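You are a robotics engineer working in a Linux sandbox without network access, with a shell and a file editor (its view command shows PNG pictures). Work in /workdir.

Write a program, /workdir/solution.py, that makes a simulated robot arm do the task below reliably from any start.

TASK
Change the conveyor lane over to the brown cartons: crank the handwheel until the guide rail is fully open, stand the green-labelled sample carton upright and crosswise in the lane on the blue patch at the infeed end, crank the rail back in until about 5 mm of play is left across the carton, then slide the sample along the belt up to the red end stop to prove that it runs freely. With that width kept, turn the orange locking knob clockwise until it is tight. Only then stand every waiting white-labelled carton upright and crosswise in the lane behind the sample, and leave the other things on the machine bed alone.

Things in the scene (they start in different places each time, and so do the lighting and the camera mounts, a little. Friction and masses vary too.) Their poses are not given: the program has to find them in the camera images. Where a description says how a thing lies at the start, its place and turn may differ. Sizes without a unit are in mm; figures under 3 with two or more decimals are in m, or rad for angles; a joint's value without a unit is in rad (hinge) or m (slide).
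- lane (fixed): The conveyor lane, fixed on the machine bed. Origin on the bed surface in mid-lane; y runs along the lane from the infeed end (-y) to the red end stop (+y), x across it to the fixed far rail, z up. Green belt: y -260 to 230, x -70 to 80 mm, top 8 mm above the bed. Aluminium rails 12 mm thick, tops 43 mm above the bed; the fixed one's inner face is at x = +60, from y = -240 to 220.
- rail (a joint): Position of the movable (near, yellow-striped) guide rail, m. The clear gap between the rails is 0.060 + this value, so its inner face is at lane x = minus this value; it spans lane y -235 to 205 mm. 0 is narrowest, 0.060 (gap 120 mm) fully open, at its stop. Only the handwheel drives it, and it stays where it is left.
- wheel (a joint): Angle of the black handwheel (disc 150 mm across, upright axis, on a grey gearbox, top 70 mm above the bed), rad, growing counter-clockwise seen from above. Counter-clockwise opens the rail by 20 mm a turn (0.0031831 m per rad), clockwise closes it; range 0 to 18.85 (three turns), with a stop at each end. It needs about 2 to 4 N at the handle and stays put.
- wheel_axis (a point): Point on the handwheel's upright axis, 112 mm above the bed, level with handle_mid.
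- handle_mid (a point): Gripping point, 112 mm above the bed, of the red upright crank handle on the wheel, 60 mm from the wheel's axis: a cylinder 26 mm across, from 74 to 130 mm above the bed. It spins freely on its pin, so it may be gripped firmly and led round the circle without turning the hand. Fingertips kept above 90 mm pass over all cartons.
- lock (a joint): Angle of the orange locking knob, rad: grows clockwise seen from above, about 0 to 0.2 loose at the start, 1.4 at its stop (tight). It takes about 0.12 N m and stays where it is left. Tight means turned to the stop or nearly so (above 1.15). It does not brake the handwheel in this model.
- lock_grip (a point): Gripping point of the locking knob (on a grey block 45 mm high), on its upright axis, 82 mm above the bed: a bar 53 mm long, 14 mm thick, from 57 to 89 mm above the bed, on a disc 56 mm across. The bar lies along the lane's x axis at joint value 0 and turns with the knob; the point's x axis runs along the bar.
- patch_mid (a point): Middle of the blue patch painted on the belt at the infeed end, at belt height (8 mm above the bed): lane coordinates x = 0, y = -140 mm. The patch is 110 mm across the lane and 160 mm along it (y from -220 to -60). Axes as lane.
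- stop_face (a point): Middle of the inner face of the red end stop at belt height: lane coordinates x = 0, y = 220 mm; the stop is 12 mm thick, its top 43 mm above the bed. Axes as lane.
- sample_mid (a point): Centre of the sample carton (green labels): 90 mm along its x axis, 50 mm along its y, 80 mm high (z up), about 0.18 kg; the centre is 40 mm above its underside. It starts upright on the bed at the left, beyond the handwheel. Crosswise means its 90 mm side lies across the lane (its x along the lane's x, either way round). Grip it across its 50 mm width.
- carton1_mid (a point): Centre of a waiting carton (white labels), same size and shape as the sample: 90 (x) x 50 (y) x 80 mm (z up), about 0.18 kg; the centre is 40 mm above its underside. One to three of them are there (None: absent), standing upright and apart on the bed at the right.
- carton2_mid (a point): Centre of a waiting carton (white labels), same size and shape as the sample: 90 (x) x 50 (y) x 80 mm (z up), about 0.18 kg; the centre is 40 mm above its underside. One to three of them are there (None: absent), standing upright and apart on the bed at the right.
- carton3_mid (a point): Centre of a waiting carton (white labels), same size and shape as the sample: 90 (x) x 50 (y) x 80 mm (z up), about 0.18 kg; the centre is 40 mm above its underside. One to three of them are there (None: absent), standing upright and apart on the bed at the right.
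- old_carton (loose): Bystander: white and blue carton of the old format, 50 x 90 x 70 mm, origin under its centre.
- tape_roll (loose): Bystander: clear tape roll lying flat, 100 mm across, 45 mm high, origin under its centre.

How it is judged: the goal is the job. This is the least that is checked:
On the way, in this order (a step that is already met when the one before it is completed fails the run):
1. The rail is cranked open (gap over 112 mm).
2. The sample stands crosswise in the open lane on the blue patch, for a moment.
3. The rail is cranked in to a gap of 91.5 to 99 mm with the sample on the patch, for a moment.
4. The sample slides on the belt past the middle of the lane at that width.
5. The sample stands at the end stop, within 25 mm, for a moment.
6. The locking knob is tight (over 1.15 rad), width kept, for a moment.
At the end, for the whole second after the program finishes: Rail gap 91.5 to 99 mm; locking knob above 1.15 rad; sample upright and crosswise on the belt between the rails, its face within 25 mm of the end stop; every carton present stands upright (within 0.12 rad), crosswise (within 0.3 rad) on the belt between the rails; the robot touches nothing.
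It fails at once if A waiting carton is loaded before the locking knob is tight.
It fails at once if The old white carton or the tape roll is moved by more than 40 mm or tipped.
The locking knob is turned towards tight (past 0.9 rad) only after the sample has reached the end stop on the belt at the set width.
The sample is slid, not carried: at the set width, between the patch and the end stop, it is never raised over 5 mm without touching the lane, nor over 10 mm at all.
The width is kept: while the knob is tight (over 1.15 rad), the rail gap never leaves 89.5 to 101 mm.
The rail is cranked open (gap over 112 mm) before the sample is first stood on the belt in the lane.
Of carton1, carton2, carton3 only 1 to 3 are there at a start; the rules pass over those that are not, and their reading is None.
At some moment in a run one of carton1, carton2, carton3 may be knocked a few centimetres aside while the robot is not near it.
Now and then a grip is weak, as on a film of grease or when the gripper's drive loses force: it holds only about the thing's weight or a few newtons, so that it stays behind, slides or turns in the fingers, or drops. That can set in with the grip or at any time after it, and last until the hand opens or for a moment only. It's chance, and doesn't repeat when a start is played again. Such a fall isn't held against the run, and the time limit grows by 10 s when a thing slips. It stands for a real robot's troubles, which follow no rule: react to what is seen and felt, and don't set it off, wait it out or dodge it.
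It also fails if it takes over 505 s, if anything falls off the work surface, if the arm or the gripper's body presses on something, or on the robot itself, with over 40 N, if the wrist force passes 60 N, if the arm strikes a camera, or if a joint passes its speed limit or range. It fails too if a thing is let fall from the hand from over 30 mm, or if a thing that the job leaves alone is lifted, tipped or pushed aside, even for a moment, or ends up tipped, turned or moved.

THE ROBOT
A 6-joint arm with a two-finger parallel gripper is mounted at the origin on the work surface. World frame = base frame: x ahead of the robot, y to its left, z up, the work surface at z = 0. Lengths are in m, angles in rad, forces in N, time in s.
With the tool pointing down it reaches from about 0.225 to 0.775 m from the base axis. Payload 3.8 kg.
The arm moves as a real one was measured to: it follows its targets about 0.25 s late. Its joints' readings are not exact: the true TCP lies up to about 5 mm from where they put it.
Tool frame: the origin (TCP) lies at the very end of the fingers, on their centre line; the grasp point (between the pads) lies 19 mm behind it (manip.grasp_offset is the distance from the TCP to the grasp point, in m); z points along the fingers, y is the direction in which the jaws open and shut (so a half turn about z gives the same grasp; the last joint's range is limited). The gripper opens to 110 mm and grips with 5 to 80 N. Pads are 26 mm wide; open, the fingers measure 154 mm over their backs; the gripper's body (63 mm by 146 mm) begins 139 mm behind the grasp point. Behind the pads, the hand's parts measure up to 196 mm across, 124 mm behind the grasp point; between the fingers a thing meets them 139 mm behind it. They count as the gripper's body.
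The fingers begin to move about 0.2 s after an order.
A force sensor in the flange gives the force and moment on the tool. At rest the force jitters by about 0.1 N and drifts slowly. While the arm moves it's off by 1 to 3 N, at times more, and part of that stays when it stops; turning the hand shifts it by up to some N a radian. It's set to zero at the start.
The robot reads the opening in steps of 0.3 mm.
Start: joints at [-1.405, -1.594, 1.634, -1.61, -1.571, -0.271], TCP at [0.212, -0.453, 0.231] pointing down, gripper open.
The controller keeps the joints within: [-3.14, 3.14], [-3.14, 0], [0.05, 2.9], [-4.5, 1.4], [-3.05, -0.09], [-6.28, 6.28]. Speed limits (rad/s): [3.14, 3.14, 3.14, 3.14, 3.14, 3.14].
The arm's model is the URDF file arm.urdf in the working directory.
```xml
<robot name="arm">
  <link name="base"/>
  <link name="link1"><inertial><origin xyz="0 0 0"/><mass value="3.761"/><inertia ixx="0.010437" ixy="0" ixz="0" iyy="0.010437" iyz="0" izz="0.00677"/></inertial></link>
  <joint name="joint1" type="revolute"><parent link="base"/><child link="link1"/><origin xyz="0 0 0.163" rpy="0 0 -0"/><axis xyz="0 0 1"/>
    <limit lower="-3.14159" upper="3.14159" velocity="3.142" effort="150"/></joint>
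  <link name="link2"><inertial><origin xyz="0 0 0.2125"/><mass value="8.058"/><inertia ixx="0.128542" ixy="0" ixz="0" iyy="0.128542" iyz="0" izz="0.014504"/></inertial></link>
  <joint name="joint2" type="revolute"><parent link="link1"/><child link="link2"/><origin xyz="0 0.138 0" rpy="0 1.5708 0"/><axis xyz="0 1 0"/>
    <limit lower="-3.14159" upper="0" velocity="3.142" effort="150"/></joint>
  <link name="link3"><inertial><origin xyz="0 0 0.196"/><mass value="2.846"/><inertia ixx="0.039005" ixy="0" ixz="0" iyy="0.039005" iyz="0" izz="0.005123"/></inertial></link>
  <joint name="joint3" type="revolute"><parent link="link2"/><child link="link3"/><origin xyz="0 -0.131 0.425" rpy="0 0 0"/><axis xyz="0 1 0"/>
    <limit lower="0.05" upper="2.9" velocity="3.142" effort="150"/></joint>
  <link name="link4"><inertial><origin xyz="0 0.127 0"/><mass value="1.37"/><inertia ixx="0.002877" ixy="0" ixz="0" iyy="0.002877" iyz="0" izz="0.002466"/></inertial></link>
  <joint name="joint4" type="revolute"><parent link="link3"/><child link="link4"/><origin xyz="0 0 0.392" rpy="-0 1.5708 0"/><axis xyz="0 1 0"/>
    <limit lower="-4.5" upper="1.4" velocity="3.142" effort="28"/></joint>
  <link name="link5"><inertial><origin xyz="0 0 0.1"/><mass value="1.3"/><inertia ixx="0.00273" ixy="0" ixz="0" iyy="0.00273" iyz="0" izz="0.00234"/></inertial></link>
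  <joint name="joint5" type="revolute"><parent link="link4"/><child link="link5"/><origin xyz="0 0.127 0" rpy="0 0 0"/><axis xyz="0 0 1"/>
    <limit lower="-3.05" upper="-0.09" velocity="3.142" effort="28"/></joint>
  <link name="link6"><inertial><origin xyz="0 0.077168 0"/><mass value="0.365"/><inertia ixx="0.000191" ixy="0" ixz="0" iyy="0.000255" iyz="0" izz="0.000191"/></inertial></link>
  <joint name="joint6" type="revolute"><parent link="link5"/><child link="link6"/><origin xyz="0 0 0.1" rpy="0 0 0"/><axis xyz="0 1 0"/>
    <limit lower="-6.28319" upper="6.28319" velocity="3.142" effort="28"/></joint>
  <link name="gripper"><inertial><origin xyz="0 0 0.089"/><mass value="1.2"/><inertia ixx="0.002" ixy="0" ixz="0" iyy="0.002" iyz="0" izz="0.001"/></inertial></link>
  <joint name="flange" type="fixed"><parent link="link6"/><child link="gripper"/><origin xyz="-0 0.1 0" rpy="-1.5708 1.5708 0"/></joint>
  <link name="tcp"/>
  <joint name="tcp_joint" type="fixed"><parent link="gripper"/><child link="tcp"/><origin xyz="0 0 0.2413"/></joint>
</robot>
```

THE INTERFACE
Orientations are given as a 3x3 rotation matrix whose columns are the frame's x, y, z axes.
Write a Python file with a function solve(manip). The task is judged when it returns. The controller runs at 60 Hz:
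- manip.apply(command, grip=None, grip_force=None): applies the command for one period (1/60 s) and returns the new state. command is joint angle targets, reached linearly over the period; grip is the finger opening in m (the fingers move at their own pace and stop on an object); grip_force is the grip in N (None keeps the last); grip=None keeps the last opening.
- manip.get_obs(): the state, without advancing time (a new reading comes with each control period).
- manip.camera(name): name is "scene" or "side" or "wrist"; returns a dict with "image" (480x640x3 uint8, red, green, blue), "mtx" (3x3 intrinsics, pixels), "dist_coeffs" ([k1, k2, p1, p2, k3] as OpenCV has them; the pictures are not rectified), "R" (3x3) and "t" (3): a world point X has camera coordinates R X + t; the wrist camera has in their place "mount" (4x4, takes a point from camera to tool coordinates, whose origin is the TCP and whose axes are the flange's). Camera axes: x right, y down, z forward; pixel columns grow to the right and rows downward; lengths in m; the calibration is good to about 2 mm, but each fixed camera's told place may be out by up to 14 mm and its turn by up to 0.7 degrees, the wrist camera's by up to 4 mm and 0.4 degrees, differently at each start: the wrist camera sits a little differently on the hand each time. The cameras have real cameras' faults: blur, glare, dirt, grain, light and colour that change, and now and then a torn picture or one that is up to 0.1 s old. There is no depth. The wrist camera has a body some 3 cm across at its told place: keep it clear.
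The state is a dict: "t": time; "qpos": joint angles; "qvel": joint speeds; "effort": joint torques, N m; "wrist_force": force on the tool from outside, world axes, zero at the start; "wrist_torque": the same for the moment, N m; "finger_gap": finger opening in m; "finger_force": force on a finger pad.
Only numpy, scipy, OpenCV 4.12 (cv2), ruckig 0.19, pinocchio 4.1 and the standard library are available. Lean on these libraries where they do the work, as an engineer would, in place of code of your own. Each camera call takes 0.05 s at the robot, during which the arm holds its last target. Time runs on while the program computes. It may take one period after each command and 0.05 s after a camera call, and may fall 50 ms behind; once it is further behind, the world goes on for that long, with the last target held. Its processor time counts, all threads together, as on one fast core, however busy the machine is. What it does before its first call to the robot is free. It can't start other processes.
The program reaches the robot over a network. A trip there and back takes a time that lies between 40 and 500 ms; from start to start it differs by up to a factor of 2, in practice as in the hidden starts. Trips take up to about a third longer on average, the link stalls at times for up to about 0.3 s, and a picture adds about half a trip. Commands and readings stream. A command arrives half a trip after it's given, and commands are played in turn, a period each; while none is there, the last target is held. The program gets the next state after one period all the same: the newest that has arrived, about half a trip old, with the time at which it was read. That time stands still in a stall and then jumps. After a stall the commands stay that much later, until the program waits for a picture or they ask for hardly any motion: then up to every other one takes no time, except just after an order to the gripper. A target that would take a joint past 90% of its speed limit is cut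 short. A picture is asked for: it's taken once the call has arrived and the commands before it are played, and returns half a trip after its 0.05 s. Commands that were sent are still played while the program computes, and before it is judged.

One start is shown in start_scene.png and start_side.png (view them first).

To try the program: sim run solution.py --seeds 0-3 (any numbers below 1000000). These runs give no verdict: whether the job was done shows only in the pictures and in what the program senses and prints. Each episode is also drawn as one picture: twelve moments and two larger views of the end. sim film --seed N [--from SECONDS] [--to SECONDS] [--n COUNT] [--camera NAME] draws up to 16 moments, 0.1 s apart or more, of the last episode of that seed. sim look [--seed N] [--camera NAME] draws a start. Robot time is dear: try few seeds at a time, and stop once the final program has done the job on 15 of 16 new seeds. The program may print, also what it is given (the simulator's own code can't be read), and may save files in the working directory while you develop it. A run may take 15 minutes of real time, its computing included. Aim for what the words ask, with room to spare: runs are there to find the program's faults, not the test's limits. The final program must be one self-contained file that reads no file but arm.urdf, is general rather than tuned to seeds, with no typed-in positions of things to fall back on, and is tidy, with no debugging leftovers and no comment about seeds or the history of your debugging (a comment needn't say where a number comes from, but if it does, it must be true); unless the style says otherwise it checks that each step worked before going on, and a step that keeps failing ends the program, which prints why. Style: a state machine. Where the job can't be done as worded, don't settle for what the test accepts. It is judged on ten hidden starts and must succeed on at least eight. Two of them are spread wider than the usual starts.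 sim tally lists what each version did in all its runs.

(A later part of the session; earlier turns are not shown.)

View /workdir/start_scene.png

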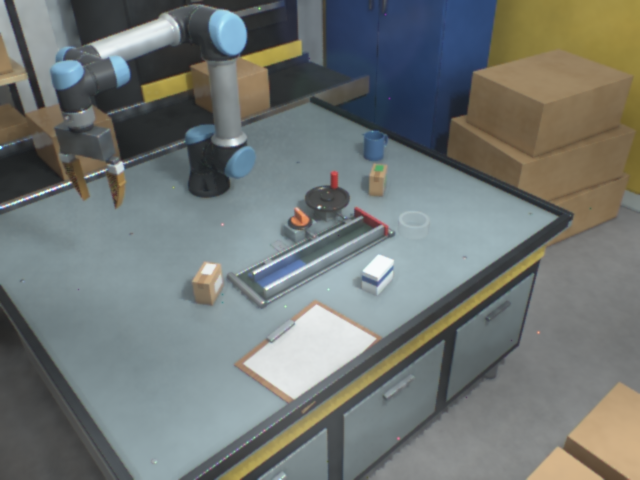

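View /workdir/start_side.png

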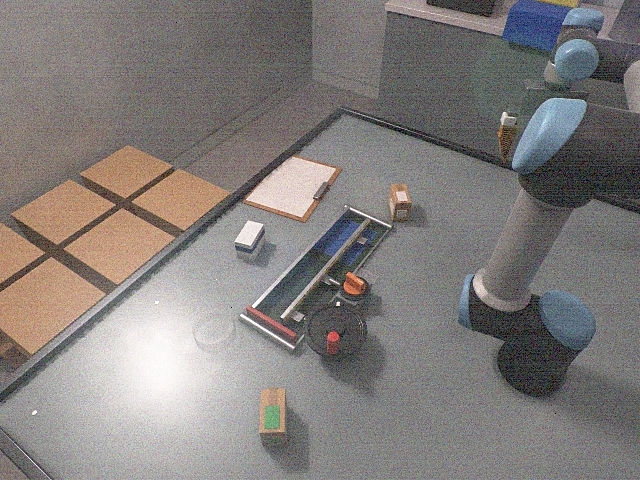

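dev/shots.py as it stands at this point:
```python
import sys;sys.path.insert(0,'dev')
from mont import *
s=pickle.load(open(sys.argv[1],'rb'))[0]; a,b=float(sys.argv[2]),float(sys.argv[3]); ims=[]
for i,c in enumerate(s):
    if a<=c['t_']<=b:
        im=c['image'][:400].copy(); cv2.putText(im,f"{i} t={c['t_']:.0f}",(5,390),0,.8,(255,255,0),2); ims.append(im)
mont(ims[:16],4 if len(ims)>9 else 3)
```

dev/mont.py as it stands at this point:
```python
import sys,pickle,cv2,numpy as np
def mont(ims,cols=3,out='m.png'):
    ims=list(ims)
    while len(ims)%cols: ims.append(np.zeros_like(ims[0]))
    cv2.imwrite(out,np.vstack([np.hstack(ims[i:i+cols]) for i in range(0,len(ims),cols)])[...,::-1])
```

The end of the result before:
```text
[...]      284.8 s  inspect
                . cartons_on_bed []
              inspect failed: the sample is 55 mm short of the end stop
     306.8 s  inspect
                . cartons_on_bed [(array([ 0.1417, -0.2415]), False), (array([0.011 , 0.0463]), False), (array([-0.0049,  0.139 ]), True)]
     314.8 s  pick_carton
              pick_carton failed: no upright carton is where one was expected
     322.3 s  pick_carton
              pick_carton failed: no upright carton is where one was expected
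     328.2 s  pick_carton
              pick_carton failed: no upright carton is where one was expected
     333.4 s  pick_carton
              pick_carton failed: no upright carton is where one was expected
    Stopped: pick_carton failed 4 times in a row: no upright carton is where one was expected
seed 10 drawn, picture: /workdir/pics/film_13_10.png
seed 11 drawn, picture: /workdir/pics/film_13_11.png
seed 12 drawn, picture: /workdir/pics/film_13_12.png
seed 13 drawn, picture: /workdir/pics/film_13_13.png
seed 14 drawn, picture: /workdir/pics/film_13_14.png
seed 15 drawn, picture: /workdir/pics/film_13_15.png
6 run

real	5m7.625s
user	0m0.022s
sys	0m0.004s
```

```bash
cd /workdir; sed -n '/^seed 15/,$p' log1.txt | cut -c1-260 | sed -n 18,70p; ls -la data; python3 dev/shots.py data/r_4085bb.pkl 160 215; cp m.png m1.png; python3 dev/shots.py data/r_f57431.pkl 0 13; cp m.png m2.png
```

View /workdir/pics/film_13_15.png

View /workdir/m1.png

View /workdir/m2.png

```text
              pick_carton failed: the carton slipped in the hand
    down -0.0032000000000000153
      80.3 s  choose_carton
      80.3 s  pick_carton
    held Fit(x=array([-0.0001,  0.0031, -0.0061,  0.0002]), support=np.float64(1.0))
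      89.7 s  place_carton
    held Fit(x=array([-0.0003,  0.002 , -0.0069,  0.0002]), support=np.float64(1.0))
    down -0.0032000000000000153
                . measure_lane [ 0.6346  0.0165  0.0087 -0.054   0.1187]
                . look_into_lane [(array([ 0.0162, -0.1406]), -0.009)]
     110.1 s  choose_carton
     110.1 s  set_width
                . measure_lane [ 0.6355  0.0156  0.006  -0.0486  0.095 ]
     132.6 s  slide_sample
                . measure_lane [ 0.6353  0.0156  0.008  -0.0534  0.0945]
              slide_sample failed: the carton does not stand crosswise between the rails
     135.1 s  slide_sample
                . measure_lane [ 0.6352  0.0164  0.0088 -0.0533  0.0944]
                . look_into_lane []
                . measure_lane [ 0.6348  0.0156  0.0062 -0.0576  0.0951]
                . look_into_lane [(array([0.0108, 0.1952]), 0.0)]
     159.3 s  lock
                . measure_knob (np.float64(0.024), array([-0.1147,  0.03  ]))
                . measure_knob (np.float64(1.389), array([-0.1143,  0.0304]))
                . measure_lane [ 0.6357  0.0158  0.0071 -0.0534  0.0948]
                . look_into_lane [(array([0.0107, 0.1948]), -0.004)]
     180.1 s  choose_carton
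     180.1 s  pick_carton
    held Fit(x=array([-0.0002,  0.0018, -0.006 ,  0.0004]), support=np.float64(0.9871794871794872))
     191.9 s  place_carton
    held Fit(x=array([-0.0003,  0.001 , -0.0101,  0.0003]), support=np.float64(1.0))
    down -0.001475000000000018
                . measure_lane [ 0.6353  0.0164  0.0077 -0.0538  0.095 ]
                . look_into_lane [(array([0.0111, 0.1942]), -0.004), (array([0.012 , 0.0892]), -0.007)]
     211.3 s  choose_carton
     211.3 s  pick_carton
    held Fit(x=array([-0.0004,  0.0035, -0.0051,  0.0004]), support=np.float64(1.0))
     221.8 s  place_carton
    held Fit(x=array([-0.0005,  0.0016,  0.0026,  0.0003]), support=np.float64(1.0))
    down -0.0013250000000000137
                . measure_lane [ 0.6351  0.0162  0.0075 -0.0527  0.0948]
                . look_into_lane [(array([0.0116, 0.1945]), -0.005), (array([0.0123, 0.0894]), -0.008), (array([ 0.0122, -0.005 ]), -0.013)]
     241.4 s  choose_carton
     241.4 s  inspect
                . cartons_on_bed [(array([-0.0043,  0.1397]), True)]
     249.1 s  choose_carton
     249.1 s  inspect
                . cartons_on_bed []
                . measure_lane [ 0.6357  0.0164  0.0072 -0.0526  0.095 ]
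                . look_into_lane [(array([0.011 , 0.1943]), -0.005), (array([0.0118, 0.0892]), -0.009), (array([ 0.0119, -0.0043]), 0.014)]
                . measure_lane [ 0.6355  0.0157  0.0071 -0.0536  0.0951]
                . look_into_lane [(array([0.0109, 0.195 ]), -0.004), (array([ 0.012 , -0.0036]), 0.015), (array([0.0119, 0.09  ]), -0.01)]
                . measure_lane [ 0.6356  0.0166  0.0077 -0.0533  0.0951]
total 386448
drwxr-xr-x 2 agent agent     4096 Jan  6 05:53 .
drwxr-xr-x 5 agent agent     4096 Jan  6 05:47 ..
-rw-r--r-- 1 agent agent  2766195 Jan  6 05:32 p0.pkl
-rw-r--r-- 1 agent agent 22038625 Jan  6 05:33 p1_0.pkl
-rw-r--r-- 1 agent agent 22038625 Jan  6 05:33 p1_1.pkl
-rw-r--r-- 1 agent agent 22038625 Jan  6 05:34 p1_2.pkl
-rw-r--r-- 1 agent agent 13649760 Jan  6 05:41 r_0c37dd.pkl
-rw-r--r-- 1 agent agent 42746079 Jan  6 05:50 r_3f8041.pkl
-rw-r--r-- 1 agent agent 35597391 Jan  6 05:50 r_4085bb.pkl
-rw-r--r-- 1 agent agent 42001719 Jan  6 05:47 r_6206a4.pkl
-rw-r--r-- 1 agent agent 67108864 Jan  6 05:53 r_77b39e.pkl
-rw-r--r-- 1 agent agent 37085439 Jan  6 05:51 r_787fdb.pkl
-rw-r--r-- 1 agent agent 32258871 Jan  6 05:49 r_b764aa.pkl
-rw-r--r-- 1 agent agent 13636992 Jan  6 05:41 r_d7d312.pkl
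-rw-r--r-- 1 agent agent 42719535 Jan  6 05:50 r_f57431.pkl
```

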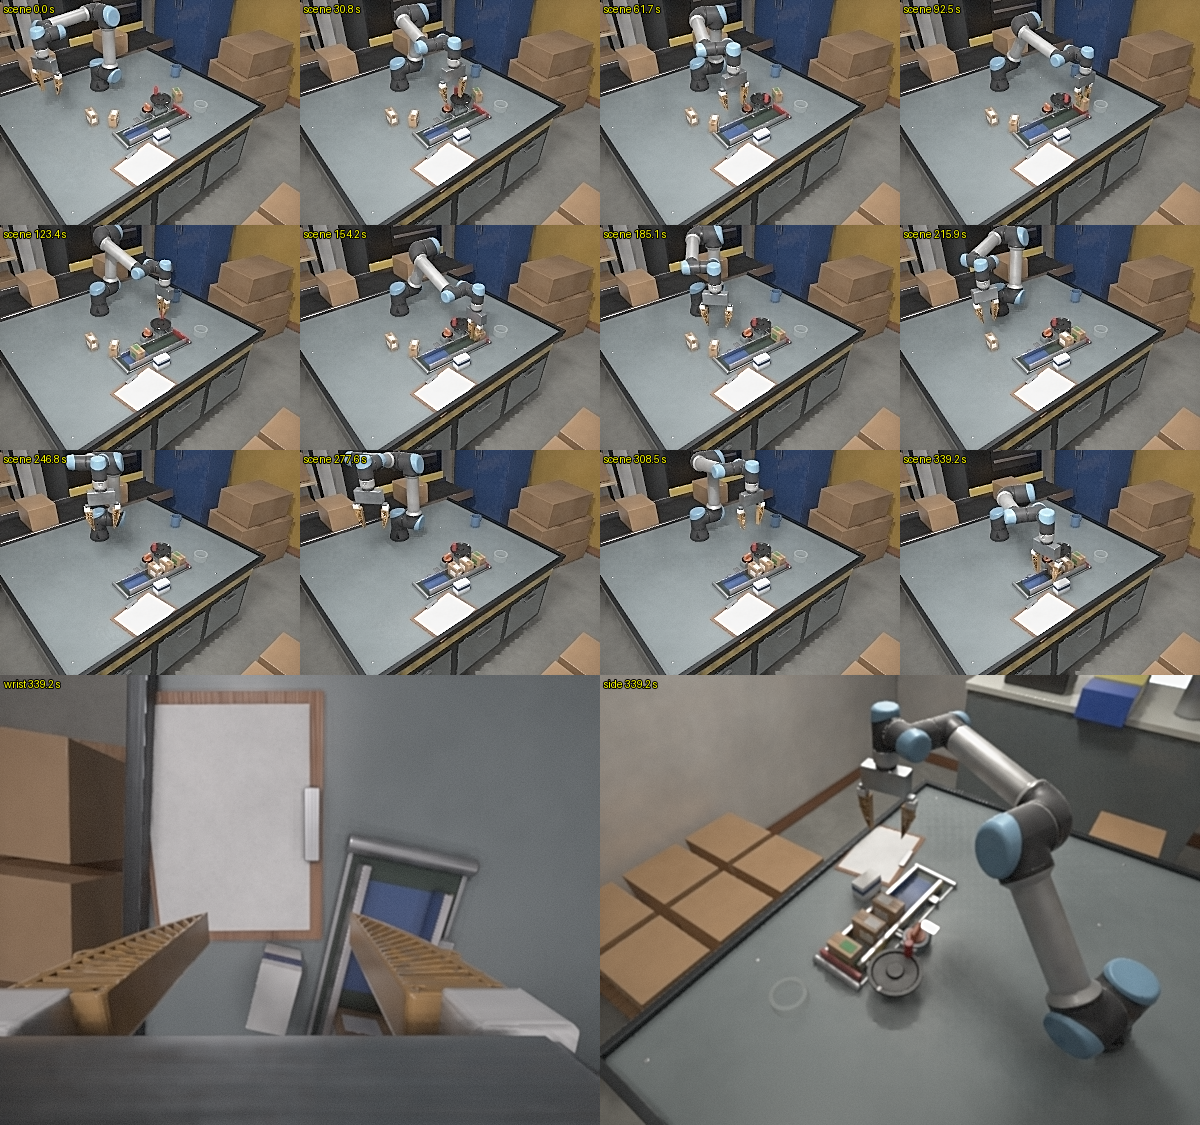

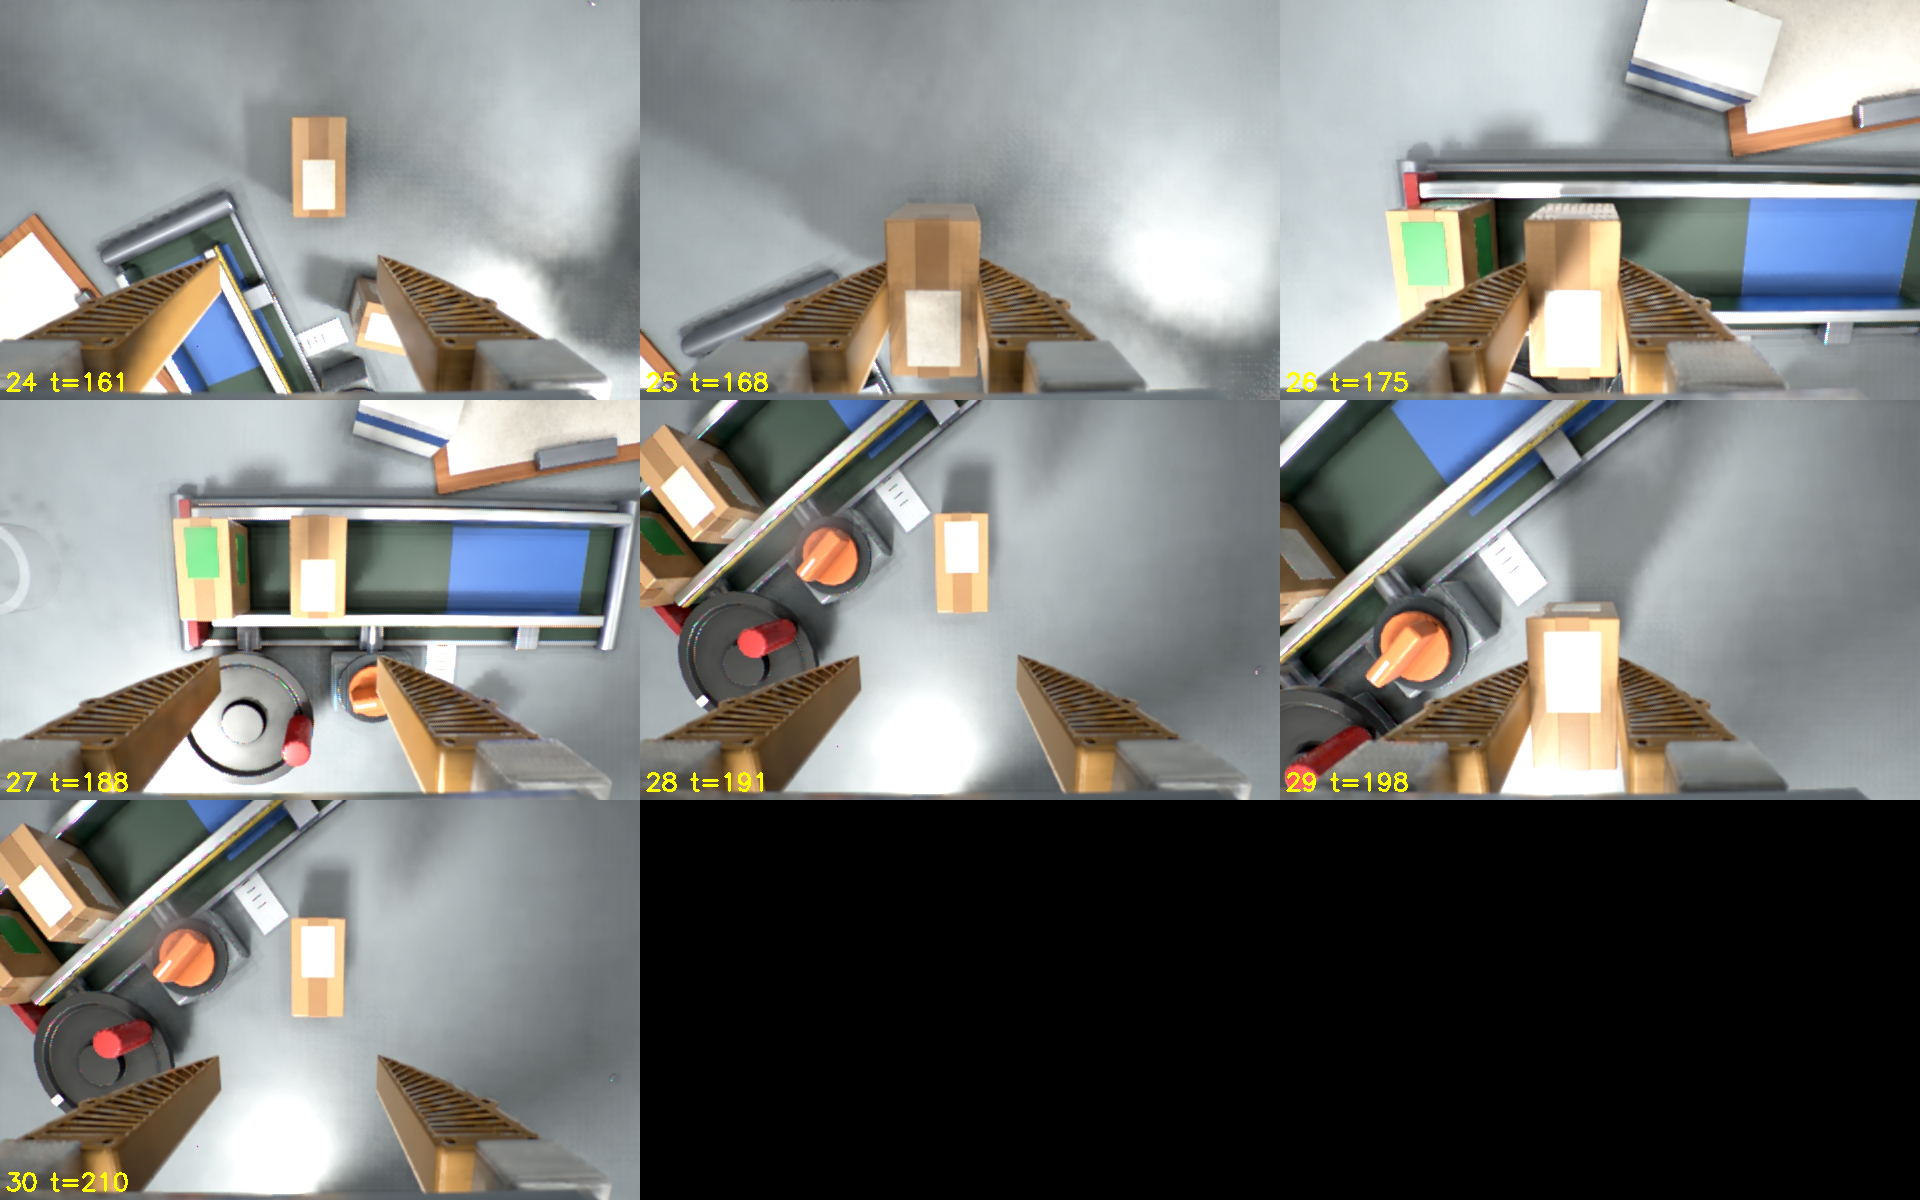

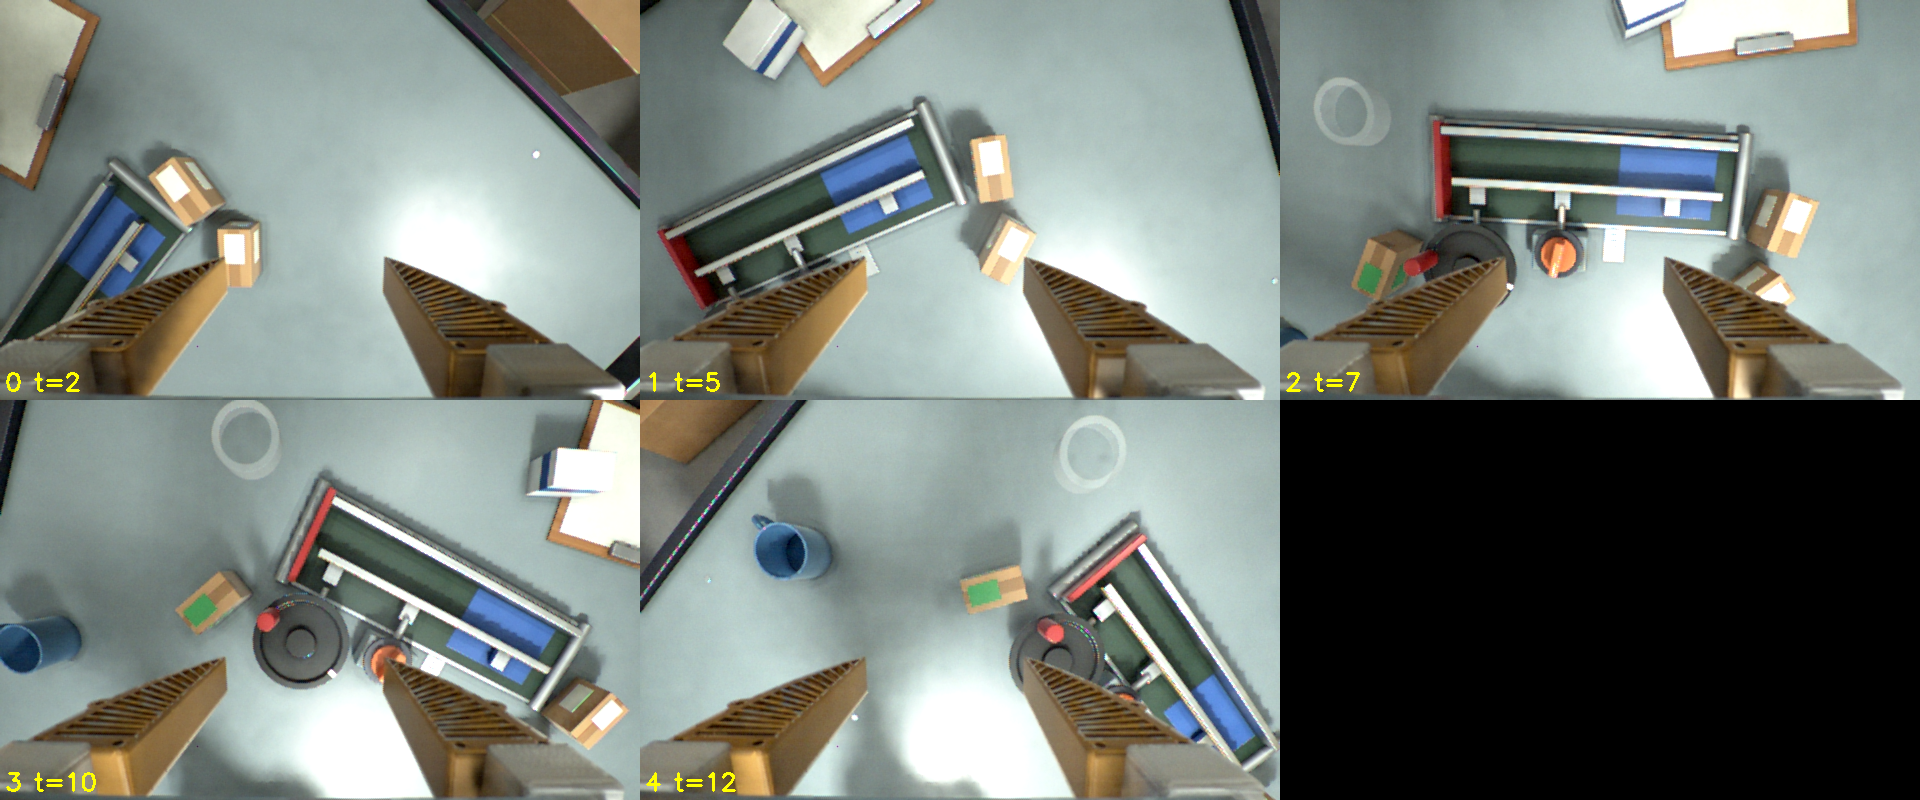

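```bash
cd /workdir; python3 - <<'E'
import pickle,io,numpy as np,sys
sys.path.insert(0,'dev')
from mont import *
u=pickle._Unpickler(open('data/r_77b39e.pkl','rb'))
try: u.load()
except Exception as e: print(type(e))
shots=[o for o in u.memo.values() if isinstance(o,dict) and 'image' in o and 't_' in o]
print(len(shots)); pickle.dump((shots,None,None,None),open('data/r_s15.pkl','wb'))
E
rm data/r_77b39e.pkl; python3 dev/shots.py data/r_s15.pkl 62 140
```

View /workdir/m.png

```text
<class 'EOFError'>
72
```

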